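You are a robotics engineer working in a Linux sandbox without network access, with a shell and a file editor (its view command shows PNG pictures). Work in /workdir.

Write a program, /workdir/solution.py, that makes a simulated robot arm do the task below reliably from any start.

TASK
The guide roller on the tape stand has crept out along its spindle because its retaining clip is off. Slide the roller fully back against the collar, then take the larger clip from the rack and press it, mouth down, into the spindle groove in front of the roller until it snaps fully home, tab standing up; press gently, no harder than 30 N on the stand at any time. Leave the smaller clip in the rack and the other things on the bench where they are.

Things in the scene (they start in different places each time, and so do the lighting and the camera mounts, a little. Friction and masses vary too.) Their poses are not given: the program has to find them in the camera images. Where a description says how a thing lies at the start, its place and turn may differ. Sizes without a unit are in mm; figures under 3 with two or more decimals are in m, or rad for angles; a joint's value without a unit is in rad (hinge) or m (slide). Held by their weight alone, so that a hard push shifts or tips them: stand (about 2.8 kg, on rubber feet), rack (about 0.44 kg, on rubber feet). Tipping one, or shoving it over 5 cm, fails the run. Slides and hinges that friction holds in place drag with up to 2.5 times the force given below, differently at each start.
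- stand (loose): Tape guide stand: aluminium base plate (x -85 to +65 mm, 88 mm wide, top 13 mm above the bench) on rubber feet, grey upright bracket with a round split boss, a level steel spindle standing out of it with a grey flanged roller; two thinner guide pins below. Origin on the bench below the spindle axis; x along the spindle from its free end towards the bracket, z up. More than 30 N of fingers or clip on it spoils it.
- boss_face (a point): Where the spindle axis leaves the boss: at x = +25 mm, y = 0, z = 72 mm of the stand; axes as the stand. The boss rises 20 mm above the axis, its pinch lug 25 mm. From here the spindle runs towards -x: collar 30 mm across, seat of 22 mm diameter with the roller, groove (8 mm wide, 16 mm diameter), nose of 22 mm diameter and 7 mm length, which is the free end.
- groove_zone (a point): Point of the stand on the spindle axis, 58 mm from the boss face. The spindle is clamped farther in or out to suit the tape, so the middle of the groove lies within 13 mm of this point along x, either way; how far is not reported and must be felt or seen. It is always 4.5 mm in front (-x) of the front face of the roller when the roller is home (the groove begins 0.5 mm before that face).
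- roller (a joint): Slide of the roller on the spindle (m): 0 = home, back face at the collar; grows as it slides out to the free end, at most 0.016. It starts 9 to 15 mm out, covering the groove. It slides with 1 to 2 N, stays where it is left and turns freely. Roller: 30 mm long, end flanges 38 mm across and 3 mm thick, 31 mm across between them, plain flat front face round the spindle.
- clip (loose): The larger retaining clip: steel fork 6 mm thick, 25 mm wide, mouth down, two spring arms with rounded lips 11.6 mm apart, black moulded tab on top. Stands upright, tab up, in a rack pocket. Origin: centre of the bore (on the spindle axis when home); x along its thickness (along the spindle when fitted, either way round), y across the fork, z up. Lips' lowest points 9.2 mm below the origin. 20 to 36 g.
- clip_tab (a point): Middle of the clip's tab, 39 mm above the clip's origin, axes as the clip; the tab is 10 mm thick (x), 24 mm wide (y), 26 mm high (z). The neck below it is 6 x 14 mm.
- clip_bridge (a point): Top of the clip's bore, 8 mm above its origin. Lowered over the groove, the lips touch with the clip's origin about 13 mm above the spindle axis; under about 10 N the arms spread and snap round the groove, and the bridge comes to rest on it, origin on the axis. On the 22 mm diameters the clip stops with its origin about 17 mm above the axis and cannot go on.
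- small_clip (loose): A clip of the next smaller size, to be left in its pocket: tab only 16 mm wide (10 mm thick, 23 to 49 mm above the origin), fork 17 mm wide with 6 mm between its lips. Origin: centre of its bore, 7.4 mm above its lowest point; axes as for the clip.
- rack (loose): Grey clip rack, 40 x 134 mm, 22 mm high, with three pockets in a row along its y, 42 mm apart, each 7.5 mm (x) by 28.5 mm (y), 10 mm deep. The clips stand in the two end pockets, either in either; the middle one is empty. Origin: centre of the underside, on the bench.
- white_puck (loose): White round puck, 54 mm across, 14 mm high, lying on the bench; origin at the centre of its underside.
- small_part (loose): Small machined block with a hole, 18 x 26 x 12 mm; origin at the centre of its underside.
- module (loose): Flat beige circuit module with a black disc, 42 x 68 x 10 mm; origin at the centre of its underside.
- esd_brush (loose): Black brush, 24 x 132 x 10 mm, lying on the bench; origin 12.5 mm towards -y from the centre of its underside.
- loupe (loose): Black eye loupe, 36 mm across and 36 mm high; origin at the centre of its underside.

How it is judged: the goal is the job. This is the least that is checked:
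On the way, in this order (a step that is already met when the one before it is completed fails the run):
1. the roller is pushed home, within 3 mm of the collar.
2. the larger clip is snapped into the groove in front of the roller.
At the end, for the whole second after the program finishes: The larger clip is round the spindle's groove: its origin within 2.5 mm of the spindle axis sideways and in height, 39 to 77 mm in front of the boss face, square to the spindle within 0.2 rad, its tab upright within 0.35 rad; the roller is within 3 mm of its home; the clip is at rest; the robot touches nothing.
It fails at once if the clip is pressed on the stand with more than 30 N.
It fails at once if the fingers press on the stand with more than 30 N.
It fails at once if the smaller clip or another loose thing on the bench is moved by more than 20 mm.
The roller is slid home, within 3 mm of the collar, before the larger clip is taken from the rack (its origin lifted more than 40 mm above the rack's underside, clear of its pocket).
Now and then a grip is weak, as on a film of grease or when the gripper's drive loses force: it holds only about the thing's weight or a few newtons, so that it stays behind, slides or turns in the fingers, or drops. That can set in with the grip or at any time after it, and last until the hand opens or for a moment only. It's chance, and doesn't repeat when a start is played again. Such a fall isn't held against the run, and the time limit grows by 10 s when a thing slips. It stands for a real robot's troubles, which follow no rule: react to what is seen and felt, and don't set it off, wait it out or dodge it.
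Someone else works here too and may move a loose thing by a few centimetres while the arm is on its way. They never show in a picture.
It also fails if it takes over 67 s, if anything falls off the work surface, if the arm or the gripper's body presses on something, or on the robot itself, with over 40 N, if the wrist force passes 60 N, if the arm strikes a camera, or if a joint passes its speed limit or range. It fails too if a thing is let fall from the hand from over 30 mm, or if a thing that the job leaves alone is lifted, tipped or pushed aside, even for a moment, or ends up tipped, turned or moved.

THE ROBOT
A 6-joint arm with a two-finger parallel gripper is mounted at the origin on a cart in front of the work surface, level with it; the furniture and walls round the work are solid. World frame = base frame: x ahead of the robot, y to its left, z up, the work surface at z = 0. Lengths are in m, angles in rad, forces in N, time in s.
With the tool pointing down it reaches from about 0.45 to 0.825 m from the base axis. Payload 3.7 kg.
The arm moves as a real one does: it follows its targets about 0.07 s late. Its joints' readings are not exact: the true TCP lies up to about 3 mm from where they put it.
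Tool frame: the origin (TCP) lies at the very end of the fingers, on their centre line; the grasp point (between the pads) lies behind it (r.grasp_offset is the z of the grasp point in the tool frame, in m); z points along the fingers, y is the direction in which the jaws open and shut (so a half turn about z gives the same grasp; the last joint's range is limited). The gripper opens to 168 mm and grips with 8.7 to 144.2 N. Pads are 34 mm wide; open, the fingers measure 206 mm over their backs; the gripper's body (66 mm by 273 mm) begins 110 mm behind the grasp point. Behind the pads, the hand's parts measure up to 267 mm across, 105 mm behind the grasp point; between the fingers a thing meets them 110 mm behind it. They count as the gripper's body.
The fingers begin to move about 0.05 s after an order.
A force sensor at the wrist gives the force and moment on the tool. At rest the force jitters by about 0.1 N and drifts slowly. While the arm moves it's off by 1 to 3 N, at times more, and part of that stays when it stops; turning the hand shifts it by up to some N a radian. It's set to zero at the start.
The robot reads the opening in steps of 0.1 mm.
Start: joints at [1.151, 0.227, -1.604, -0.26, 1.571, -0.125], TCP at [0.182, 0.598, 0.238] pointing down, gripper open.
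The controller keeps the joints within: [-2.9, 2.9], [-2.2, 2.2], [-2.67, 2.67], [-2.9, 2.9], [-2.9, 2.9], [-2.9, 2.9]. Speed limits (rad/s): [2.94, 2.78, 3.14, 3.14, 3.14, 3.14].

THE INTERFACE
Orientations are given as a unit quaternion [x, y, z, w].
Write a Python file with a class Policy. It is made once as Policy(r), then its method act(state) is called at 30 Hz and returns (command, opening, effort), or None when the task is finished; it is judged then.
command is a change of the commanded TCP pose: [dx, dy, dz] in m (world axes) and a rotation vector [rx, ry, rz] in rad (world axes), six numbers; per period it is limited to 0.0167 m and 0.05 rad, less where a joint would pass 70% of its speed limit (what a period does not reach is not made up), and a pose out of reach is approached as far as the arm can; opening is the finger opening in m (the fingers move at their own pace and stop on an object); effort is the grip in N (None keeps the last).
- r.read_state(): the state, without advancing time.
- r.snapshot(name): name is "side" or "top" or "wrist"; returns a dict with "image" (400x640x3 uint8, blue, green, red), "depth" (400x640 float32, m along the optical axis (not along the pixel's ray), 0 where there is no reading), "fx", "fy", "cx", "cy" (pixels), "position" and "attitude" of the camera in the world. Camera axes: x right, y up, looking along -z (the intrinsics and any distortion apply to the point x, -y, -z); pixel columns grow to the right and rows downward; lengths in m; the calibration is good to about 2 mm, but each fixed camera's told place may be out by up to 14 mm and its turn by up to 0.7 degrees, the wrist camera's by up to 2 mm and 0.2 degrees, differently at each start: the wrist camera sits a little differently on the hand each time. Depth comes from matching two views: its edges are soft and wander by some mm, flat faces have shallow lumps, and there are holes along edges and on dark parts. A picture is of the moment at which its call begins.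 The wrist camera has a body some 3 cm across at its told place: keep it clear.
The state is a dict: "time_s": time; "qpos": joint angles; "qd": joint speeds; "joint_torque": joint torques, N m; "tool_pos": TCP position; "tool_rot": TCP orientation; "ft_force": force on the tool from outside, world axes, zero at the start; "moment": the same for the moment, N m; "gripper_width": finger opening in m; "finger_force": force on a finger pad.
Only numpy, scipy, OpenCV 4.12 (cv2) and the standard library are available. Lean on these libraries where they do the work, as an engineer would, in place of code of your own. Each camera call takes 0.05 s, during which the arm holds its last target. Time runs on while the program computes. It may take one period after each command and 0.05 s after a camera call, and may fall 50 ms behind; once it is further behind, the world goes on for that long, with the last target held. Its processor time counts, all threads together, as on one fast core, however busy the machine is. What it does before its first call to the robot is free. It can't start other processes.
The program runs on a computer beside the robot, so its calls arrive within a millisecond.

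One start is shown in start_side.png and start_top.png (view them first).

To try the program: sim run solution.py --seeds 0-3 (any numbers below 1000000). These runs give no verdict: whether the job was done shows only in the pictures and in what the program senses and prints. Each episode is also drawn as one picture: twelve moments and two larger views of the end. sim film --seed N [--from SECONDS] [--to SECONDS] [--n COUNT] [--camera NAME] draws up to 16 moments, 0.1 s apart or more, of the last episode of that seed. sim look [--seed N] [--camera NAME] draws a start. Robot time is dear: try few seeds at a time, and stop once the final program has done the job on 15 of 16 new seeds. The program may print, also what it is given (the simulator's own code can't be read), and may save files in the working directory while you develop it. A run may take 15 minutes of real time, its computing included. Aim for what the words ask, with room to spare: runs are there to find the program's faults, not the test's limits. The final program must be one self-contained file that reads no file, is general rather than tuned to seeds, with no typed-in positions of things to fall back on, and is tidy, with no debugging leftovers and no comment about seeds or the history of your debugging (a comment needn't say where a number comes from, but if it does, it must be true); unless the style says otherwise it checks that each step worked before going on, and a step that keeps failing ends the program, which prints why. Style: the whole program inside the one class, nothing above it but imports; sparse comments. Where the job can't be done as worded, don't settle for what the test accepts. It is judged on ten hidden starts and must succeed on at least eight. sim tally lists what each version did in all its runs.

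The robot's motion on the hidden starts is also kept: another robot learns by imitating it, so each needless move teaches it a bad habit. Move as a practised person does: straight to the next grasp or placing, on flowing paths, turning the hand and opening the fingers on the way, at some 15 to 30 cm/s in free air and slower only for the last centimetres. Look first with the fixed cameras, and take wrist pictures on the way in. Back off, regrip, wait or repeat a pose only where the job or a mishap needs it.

View /workdir/start_side.png

View /workdir/start_top.png

```bash
cd /workdir; ls -la; sim --help; sim run --help; sim look --help; sim film --help; nproc; python3 -c "import matplotlib; print(1)"
```

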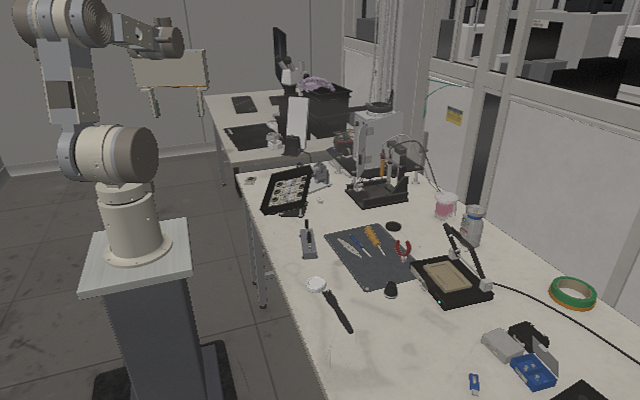

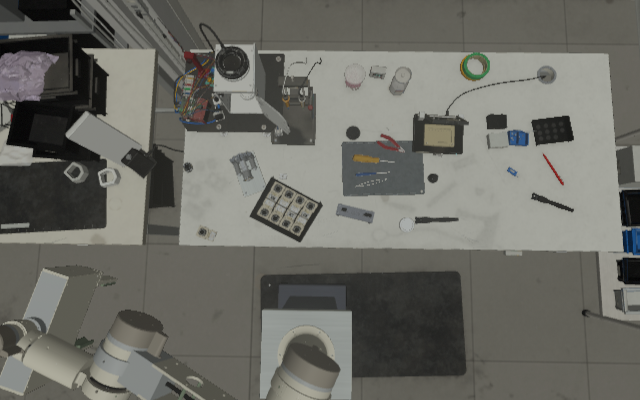

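```text
total 652
drwxr-xr-x  3 agent agent   4096 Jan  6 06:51 .
drwxr-xr-x 23 root  root    4096 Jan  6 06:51 ..
drwxr-xr-x  2 agent agent   4096 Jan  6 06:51 pics
-rw-r--r--  1 agent agent 370521 Jan  1  1970 start_side.png
-rw-r--r--  1 agent agent 279472 Jan  1  1970 start_top.png
usage: sim [-h] {run,look,film,tally} ...

positional arguments:
  {run,look,film,tally}

options:
  -h, --help            show this help message and exit
usage: sim run [-h] [--seeds SEEDS] [--film] program

positional arguments:
  program

options:
  -h, --help     show this help message and exit
  --seeds SEEDS
  --film
usage: sim look [-h] [--seed SEED] [--camera CAMERA]

options:
  -h, --help       show this help message and exit
  --seed SEED
  --camera CAMERA
usage: sim film [-h] [--seed SEED] [--from START] [--to STOP] [--n N]
                [--camera CAMERA]

options:
  -h, --help       show this help message and exit
  --seed SEED
  --from START
  --to STOP
  --n N
  --camera CAMERA
4
Traceback (most recent call last):
  File "<string>", line 1, in <module>
    import matplotlib; print(1)
    ^^^^^^^^^^^^^^^^^
ModuleNotFoundError: No module named 'matplotlib'
```

```bash
cd /workdir; mkdir -p d; cat > probe.py <<'E'
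import numpy as np, pickle, time, os, glob
class Policy:
    def __init__(s,r):
        s.r=r
        print([a for a in dir(r) if not a.startswith('_')], r.grasp_offset)
    def act(s,st):
        d={n:s.r.snapshot(n) for n in ('top','side','wrist')}
        d['st']=st
        print(st)
        for n in ('top','side','wrist'): print(n,{k:v for k,v in d[n].items() if k not in('image','depth')})
        k=len(glob.glob('/workdir/d/s*.pkl'))
        pickle.dump(d,open('/workdir/d/s%d.pkl'%k,'wb'))
        return None
E
time sim run probe.py --seeds 0-5; ls d pics
```

```text
seed 0: ran (1.45 s)
  peaks (forces smoothed over 0.04 s; joint_speed as a share of its limit): {'wrist_N': 0.02, 'joint_speed': 0.0}
  printed:
    ['Unreachable', 'grasp_offset', 'read_state', 'snapshot'] -0.0115
    {'time_s': 0.0, 'qpos': array([ 1.15089661,  0.22723106, -1.60495207, -0.25952776,  1.57080131,
           -0.12510925]), 'qd': array([ 0.00021555, -0.00011664, -0.00104198, -0.00065843, -0.00075737,
           -0.00022438]), 'joint_torque': array([ 8.54174133e-03, -4.48632136e+01,  3.36474578e+01, -8.79359526e+00,
           -1.04441884e-02,  4.12169659e-03]), 'tool_pos': array([0.18137886, 0.59760266, 0.23758351]), 'tool_rot': array([ 8.03286453e-01,  5.95592152e-01, -8.11144662e-04,  4.53947750e-04]), 'ft_force': array([0., 0., 0.]), 'moment': array([-3.47422843e-05, -4.88835040e-04,  2.95701399e-04]), 'finger_force': 0.0, 'gripper_width': 0.167969}
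    top {'fx': 379.4318635793619, 'fy': 379.4318635793619, 'cx': 319.4282805843192, 'cy': 197.99307232934677, 'position': array([ 0.39837101, -0.02027349,  1.37978631]), 'attitude': array([-0.04382256,  0.04488022,  0.70675774, -0.70466931])}
    side {'fx': 397.89304940640415, 'fy': 397.89304940640415, 'cx': 316.1182486848594, 'cy': 201.64465084578387, 'position': array([ 0.17650129, -1.15173491,  0.67369889]), 'attitude': array([ 0.51409728, -0.07409927, -0.14778515,  0.84164887])}
    wrist {'fx': 385.65863015895513, 'fy': 385.65863015895513, 'cx': 324.0121453291473, 'cy': 192.90136114019526, 'position': array([0.20358114, 0.6831802 , 0.45745085]), 'attitude': array([-0.13090532,  0.019657  , -0.14575477,  0.98042488])}
seed 1: ran (1.45 s)
  peaks (forces smoothed over 0.04 s; joint_speed as a share of its limit): {'wrist_N': 0.02, 'joint_speed': 0.0}
  printed:
    ['Unreachable', 'grasp_offset', 'read_state', 'snapshot'] -0.0115
    {'time_s': 0.0, 'qpos': array([ 1.15090086,  0.22723496, -1.604958  , -0.25953199,  1.57080251,
           -0.12509801]), 'qd': array([-0.00038825,  0.000309  , -0.0009132 , -0.00033138,  0.00092283,
            0.00053748]), 'joint_torque': array([ 1.07650458e-02, -4.48766579e+01,  3.36525322e+01, -8.79207268e+00,
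            8.85276211e-04,  9.56818441e-03]), 'tool_pos': array([0.18137544, 0.59760238, 0.23757884]), 'tool_rot': array([ 8.03288533e-01,  5.95589341e-01, -8.13872161e-04,  4.54803024e-04]), 'ft_force': array([0., 0., 0.]), 'moment': array([0.00566588, 0.00377703, 0.00213496]), 'finger_force': 0.0, 'gripper_width': 0.167969}
    top {'fx': 379.4318635793619, 'fy': 379.4318635793619, 'cx': 319.4282805843192, 'cy': 197.99307232934677, 'position': array([ 0.38825303, -0.02794421,  1.3689506 ]), 'attitude': array([-0.03579601,  0.03604569,  0.71285849, -0.6994656 ])}
    side {'fx': 397.89304940640415, 'fy': 397.89304940640415, 'cx': 316.1182486848594, 'cy': 201.64465084578387, 'position': array([ 0.19430678, -1.14757491,  0.69786286]), 'attitude': array([ 0.49790262, -0.07488486, -0.14018881,  0.85254463])}
    wrist {'fx': 385.65863015895513, 'fy': 385.65863015895513, 'cx': 324.0121453291473, 'cy': 192.90136114019526, 'position': array([0.20358138, 0.68318008, 0.45744982]), 'attitude': array([-0.13090532,  0.019657  , -0.14575477,  0.98042488])}
seed 2: ran (1.45 s)
  peaks (forces smoothed over 0.04 s; joint_speed as a share of its limit): {'wrist_N': 0.02, 'joint_speed': 0.0}
  printed:
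    ['Unreachable', 'grasp_offset', 'read_state', 'snapshot'] -0.0115
    {'time_s': 0.0, 'qpos': array([ 1.15090658,  0.2272351 , -1.60495527, -0.25952816,  1.57079789,
           -0.1250946 ]), 'qd': array([-4.97137293e-04, -2.36152506e-04,  3.87674765e-04,  2.00003397e-05,
            4.99748170e-04, -8.66419469e-04]), 'joint_torque': array([ 8.57857269e-03, -4.48856953e+01,  3.36470571e+01, -8.79379965e+00,
           -9.51388739e-03, -7.36459985e-03]), 'tool_pos': array([0.18137329, 0.59760272, 0.23757936]), 'tool_rot': array([ 8.03287843e-01,  5.95590271e-01, -8.13278380e-04,  4.57127313e-04]), 'ft_force': array([0., 0., 0.]), 'moment': array([-8.69776261e-05,  8.23128008e-04,  6.20715441e-04]), 'finger_force': 0.0, 'gripper_width': 0.167969}
    top {'fx': 379.4318635793619, 'fy': 379.4318635793619, 'cx': 319.4282805843192, 'cy': 197.99307232934677, 'position': array([ 0.38153809, -0.03929462,  1.40675757]), 'attitude': array([-0.04681123,  0.04208445,  0.71657473, -0.69466413])}
    side {'fx': 397.89304940640415, 'fy': 397.89304940640415, 'cx': 316.1182486848594, 'cy': 201.64465084578387, 'position': array([ 0.20159906, -1.14769918,  0.69436488]), 'attitude': array([ 0.51731214, -0.07734306, -0.13808583,  0.84103418])}
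    wrist {'fx': 385.65863015895513, 'fy': 385.65863015895513, 'cx': 324.0121453291473, 'cy': 192.90136114019526, 'position': array([0.20358406, 0.68318046, 0.45744966]), 'attitude': array([-0.13090532,  0.019657  , -0.14575477,  0.98042488])}
seed 3: ran (1.45 s)
  peaks (forces smoothed over 0.04 s; joint_speed as a share of its limit): {'wrist_N': 0.02, 'joint_speed': 0.0}
  printed:
    ['Unreachable', 'grasp_offset', 'read_state', 'snapshot'] -0.0115
    {'time_s': 0.0, 'qpos': array([ 1.15090246,  0.22723434, -1.60495951, -0.25952864,  1.57080823,
           -0.12510025]), 'qd': array([-6.40932489e-04,  5.91344691e-04, -7.20217798e-05,  1.93810649e-04,
           -2.01814279e-04, -6.61372233e-04]), 'joint_torque': array([-2.47772365e-06, -4.49008790e+01,  3.36447474e+01, -8.78229728e+00,
           -4.67581480e-03, -1.44960996e-03]), 'tool_pos': array([0.18137219, 0.59760194, 0.23757763]), 'tool_rot': array([ 8.03287390e-01,  5.95590879e-01, -8.17124919e-04,  4.53351632e-04]), 'ft_force': array([0., 0., 0.]), 'moment': array([-0.00446043,  0.00069863,  0.0034003 ]), 'finger_force': 0.0, 'gripper_width': 0.167969}
    top {'fx': 379.4318635793619, 'fy': 379.4318635793619, 'cx': 319.4282805843192, 'cy': 197.99307232934677, 'position': array([ 0.39585752, -0.03922271,  1.3999868 ]), 'attitude': array([-0.03808391,  0.03888581,  0.71032072, -0.70177061])}
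    side {'fx': 397.89304940640415, 'fy': 397.89304940640415, 'cx': 316.1182486848594, 'cy': 201.64465084578387, 'position': array([ 0.17593666, -1.14658374,  0.69245853]), 'attitude': array([ 0.50300166, -0.09310835, -0.12709365,  0.84980431])}
    wrist {'fx': 385.65863015895513, 'fy': 385.65863015895513, 'cx': 324.0121453291473, 'cy': 192.90136114019526, 'position': array([0.20358211, 0.68318023, 0.45745008]), 'attitude': array([-0.13090532,  0.019657  , -0.14575477,  0.98042488])}
seed 4: ran (1.45 s)
  peaks (forces smoothed over 0.04 s; joint_speed as a share of its limit): {'wrist_N': 0.02, 'joint_speed': 0.0}
  printed:
    ['Unreachable', 'grasp_offset', 'read_state', 'snapshot'] -0.0115
    {'time_s': 0.0, 'qpos': array([ 1.15090186,  0.22723514, -1.60495647, -0.25952523,  1.5708034 ,
           -0.12510054]), 'qd': array([-3.16502777e-04,  3.61843597e-04, -4.15934246e-04, -6.84783930e-04,
           -4.32326312e-04, -1.66854351e-05]), 'joint_torque': array([ 6.79056379e-03, -4.48936502e+01,  3.36447015e+01, -8.78973387e+00,
           -1.86828794e-02, -5.58976487e-03]), 'tool_pos': array([0.18137397, 0.59760129, 0.23757801]), 'tool_rot': array([ 8.03287480e-01,  5.95590757e-01, -8.16444998e-04,  4.55742341e-04]), 'ft_force': array([0., 0., 0.]), 'moment': array([ 0.00079125, -0.00147989,  0.00692517]), 'finger_force': 0.0, 'gripper_width': 0.167969}
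    top {'fx': 379.4318635793619, 'fy': 379.4318635793619, 'cx': 319.4282805843192, 'cy': 197.99307232934677, 'position': array([ 0.39177793, -0.02990782,  1.3619806 ]), 'attitude': array([-0.0438439 ,  0.04725129,  0.71868496, -0.69234165])}
    side {'fx': 397.89304940640415, 'fy': 397.89304940640415, 'cx': 316.1182486848594, 'cy': 201.64465084578387, 'position': array([ 0.18390243, -1.14904795,  0.69920776]), 'attitude': array([ 0.50657353, -0.08793387, -0.13241646,  0.84741771])}
    wrist {'fx': 385.65863015895513, 'fy': 385.65863015895513, 'cx': 324.0121453291473, 'cy': 192.90136114019526, 'position': array([0.20358053, 0.68317993, 0.45744966]), 'attitude': array([-0.13090532,  0.019657  , -0.14575477,  0.98042488])}
seed 5: ran (1.45 s)
  peaks (forces smoothed over 0.04 s; joint_speed as a share of its limit): {'wrist_N': 0.02, 'joint_speed': 0.0}
  printed:
    ['Unreachable', 'grasp_offset', 'read_state', 'snapshot'] -0.0115
    {'time_s': 0.0, 'qpos': array([ 1.15090278,  0.22723063, -1.60495757, -0.25953512,  1.57080421,
           -0.12510588]), 'qd': array([ 1.61883741e-05,  1.07658844e-03, -5.93263689e-04, -1.07435583e-03,
            2.39783916e-04, -2.38113390e-04]), 'joint_torque': array([ 7.80468958e-03, -4.49124410e+01,  3.36344324e+01, -8.78500838e+00,
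           -2.14346135e-02,  4.79387109e-03]), 'tool_pos': array([0.18137441, 0.59760429, 0.23758248]), 'tool_rot': array([ 8.03285621e-01,  5.95593274e-01, -8.10853075e-04,  4.52127397e-04]), 'ft_force': array([0., 0., 0.]), 'moment': array([-0.00666472, -0.00234406, -0.00056859]), 'finger_force': 0.0, 'gripper_width': 0.167969}
    top {'fx': 379.4318635793619, 'fy': 379.4318635793619, 'cx': 319.4282805843192, 'cy': 197.99307232934677, 'position': array([ 0.36767945, -0.03179167,  1.39573043]), 'attitude': array([-0.04717981,  0.04940387,  0.7143848 , -0.69641057])}
    side {'fx': 397.89304940640415, 'fy': 397.89304940640415, 'cx': 316.1182486848594, 'cy': 201.64465084578387, 'position': array([ 0.20186622, -1.15772554,  0.68717713]), 'attitude': array([ 0.51600296, -0.06861642, -0.13048417,  0.84380484])}
    wrist {'fx': 385.65863015895513, 'fy': 385.65863015895513, 'cx': 324.0121453291473, 'cy': 192.90136114019526, 'position': array([0.20358401, 0.68318054, 0.45745024]), 'attitude': array([-0.13090532,  0.019657  , -0.14575477,  0.98042488])}
6 run
d:
s0.pkl
s1.pkl
s2.pkl
s3.pkl
s4.pkl
s5.pkl

pics:

real	0m8.504s
user	0m0.022s
sys	0m0.004s
```

```bash
cd /workdir; cat > u.py <<'E'
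import numpy as np, cv2, pickle
from scipy.spatial.transform import Rotation as R
def cloud(s):
    h,w=s['depth'].shape
    u,v=np.meshgrid(np.arange(w),np.arange(h))
    d=s['depth']
    p=np.stack([(u-s['cx'])/s['fx']*d,-(v-s['cy'])/s['fy']*d,-d],-1)
    return p@R.from_quat(s['attitude']).as_matrix().T+s['position']
def hm(s,lo=-.01,hi=.11):
    z=cloud(s)[...,2]
    c=cv2.applyColorMap((np.clip((z-lo)/(hi-lo),0,1)*255).astype(np.uint8),cv2.COLORMAP_TURBO)
    c[s['depth']==0]=0
    return c
E
python3 - <<'E'
from u import *
rows=[]
for i in range(6):
    d=pickle.load(open(f'd/s{i}.pkl','rb'))
    t=d['top']
    rows.append(np.hstack([cv2.resize(x[110:270,160:480],None,fx=3,fy=3,interpolation=cv2.INTER_CUBIC if k==0 else 0) for k,x in enumerate((t['image'],hm(t)))]))
cv2.imwrite('a.png',np.vstack(rows[:3]));cv2.imwrite('b.png',np.vstack(rows[3:]))
d=pickle.load(open(f'd/s0.pkl','rb'))
cv2.imwrite('c.png',np.vstack([np.hstack([d[n]['image'],hm(d[n])]) for n in ('wrist','side','top')]))
E
```

View /workdir/a.png

View /workdir/b.png

View /workdir/c.png

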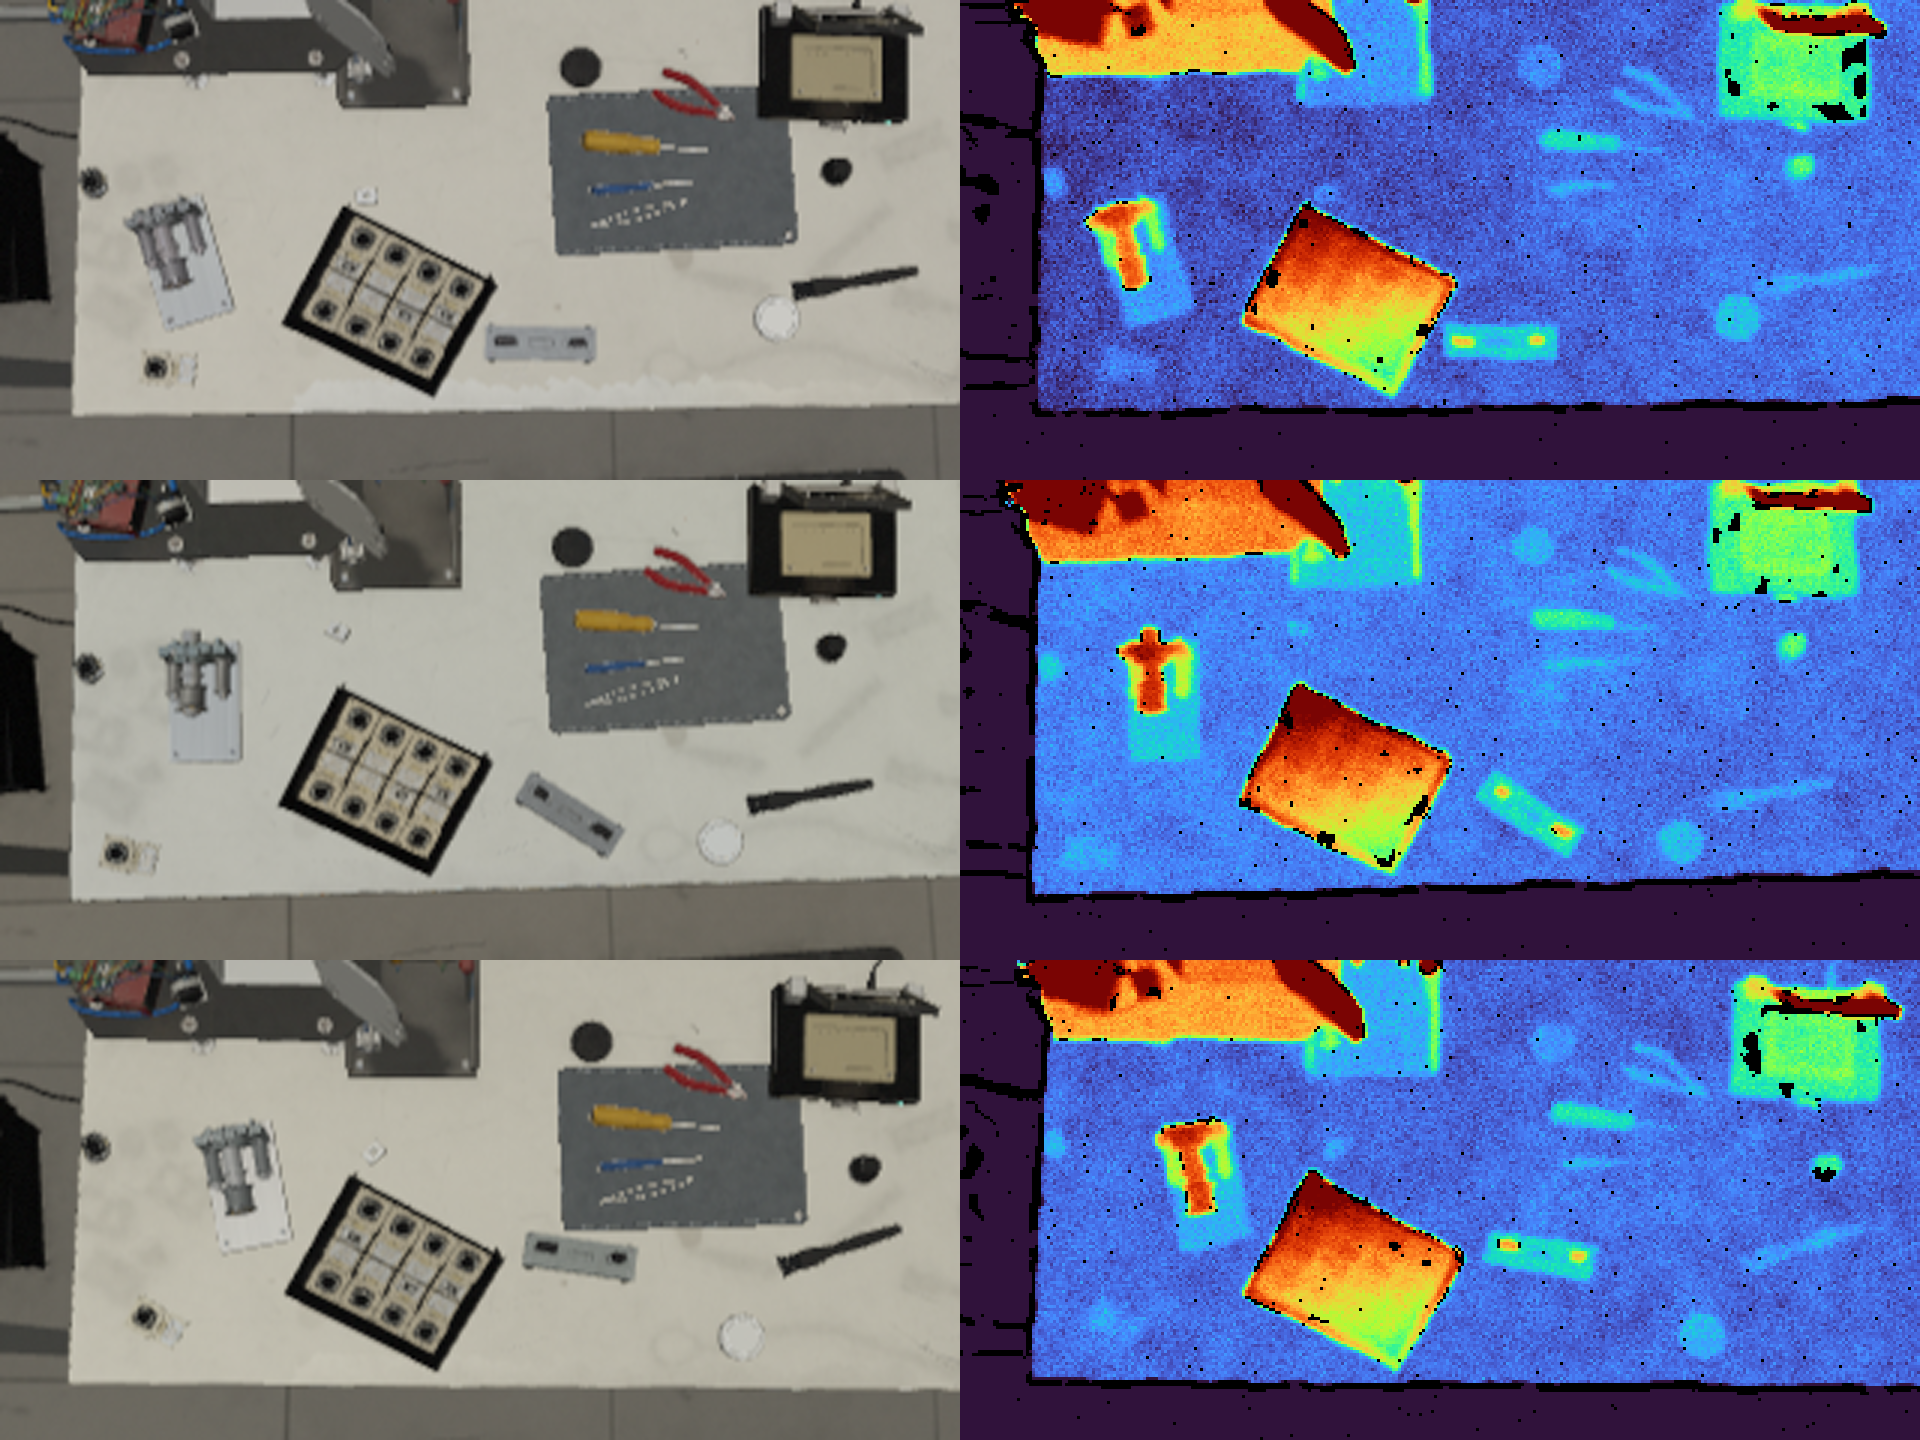

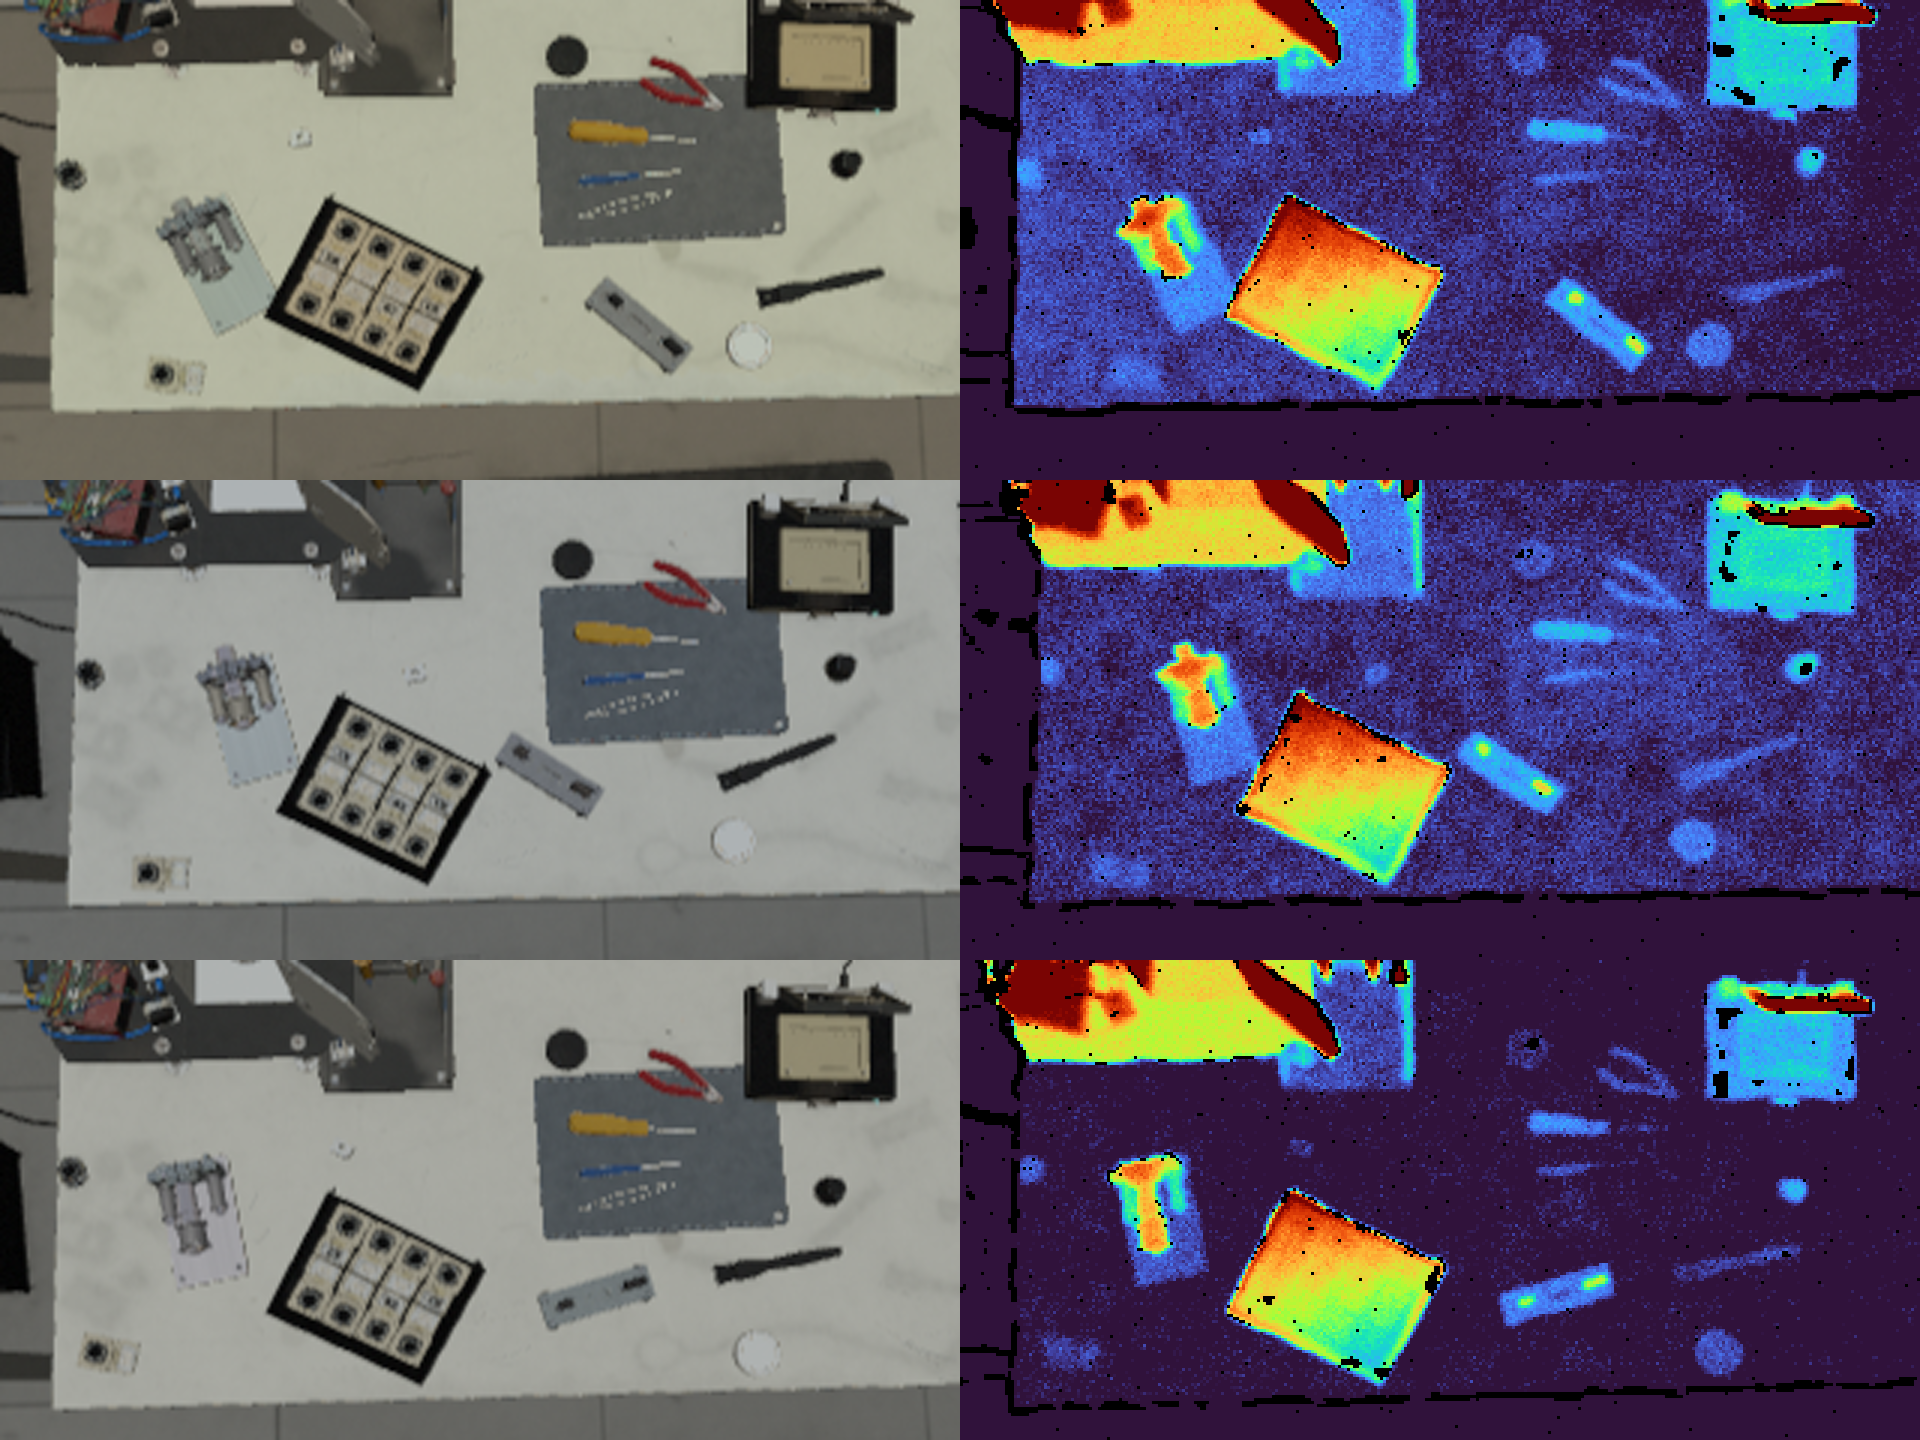

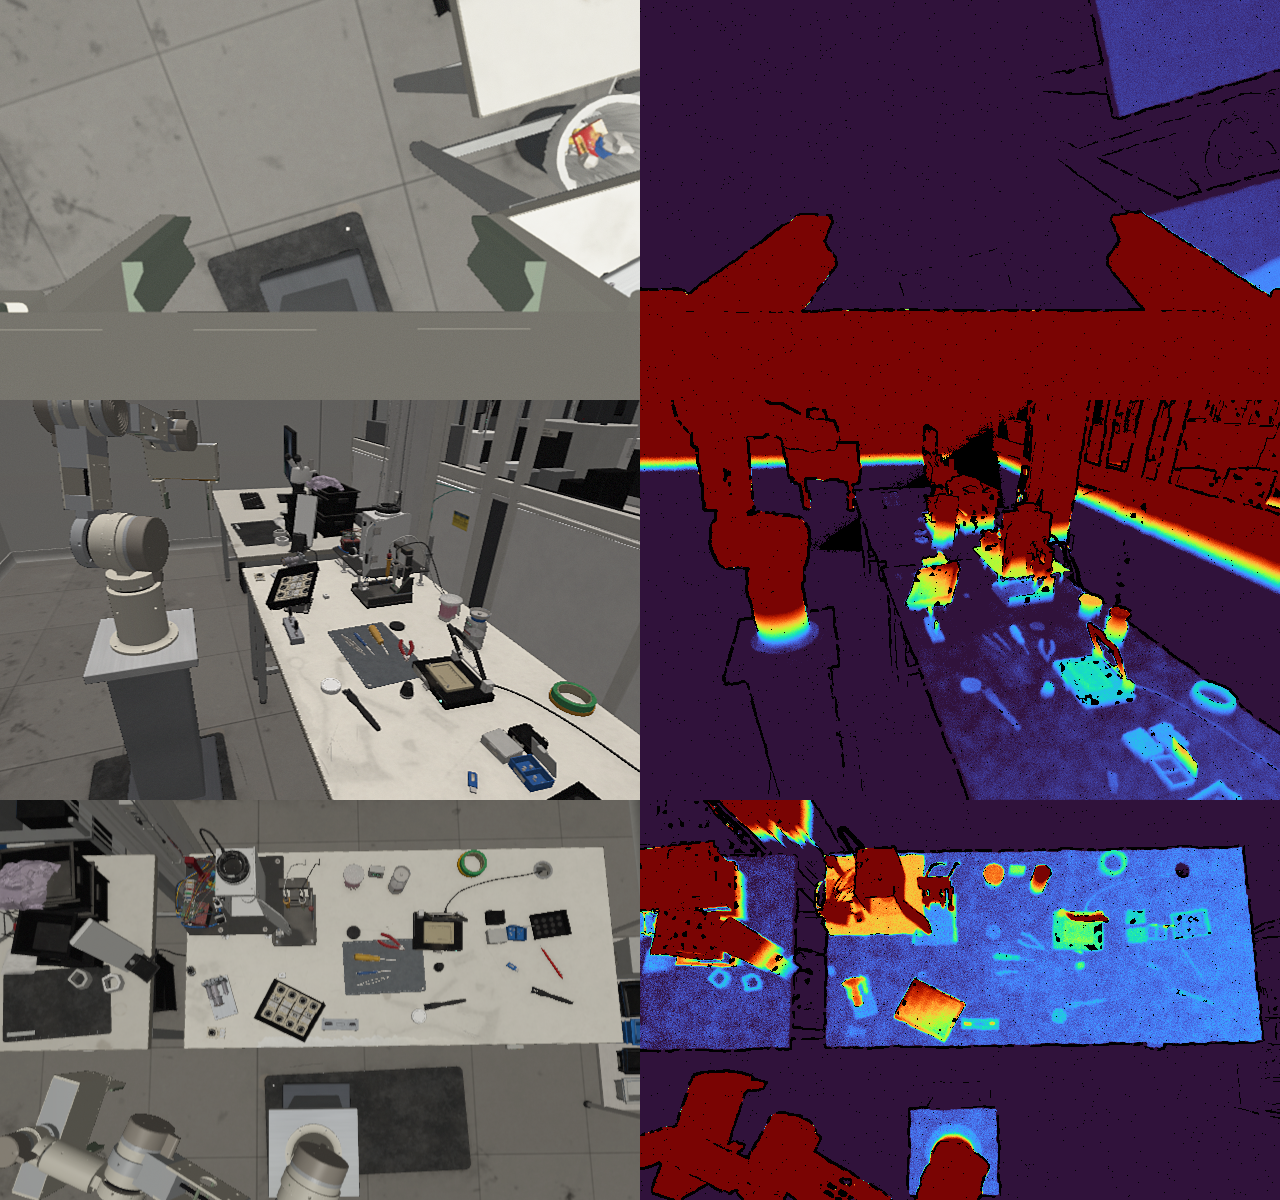

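```bash
cd /workdir; python3 - <<'E'
from u import *
d=pickle.load(open('d/s1.pkl','rb'));P=cloud(d['top'])
for u,v in [(190,1180-960-0+0),]: pass
for (u,v) in [(190,705),(190,645),(540,792),(600,832),(345,690),(485,760),(285,800),(430,870)]:
    print(u,v,P[110+(v-480)//3,160+u//3])
E
```

```text
190 705 [0.60393855 0.30329943 0.09628084]
190 645 [0.67428219 0.302089   0.10129496]
540 792 [ 0.49139014 -0.10373735  0.07114471]
600 832 [ 0.44310492 -0.17140686  0.07897394]
345 690 [0.61049581 0.11702872 0.12631915]
485 760 [ 0.52964891 -0.03798125  0.09662064]
285 800 [ 0.38153809 -0.03929462  1.40675757]
430 870 [0.40453268 0.02993461 0.05415875]
```

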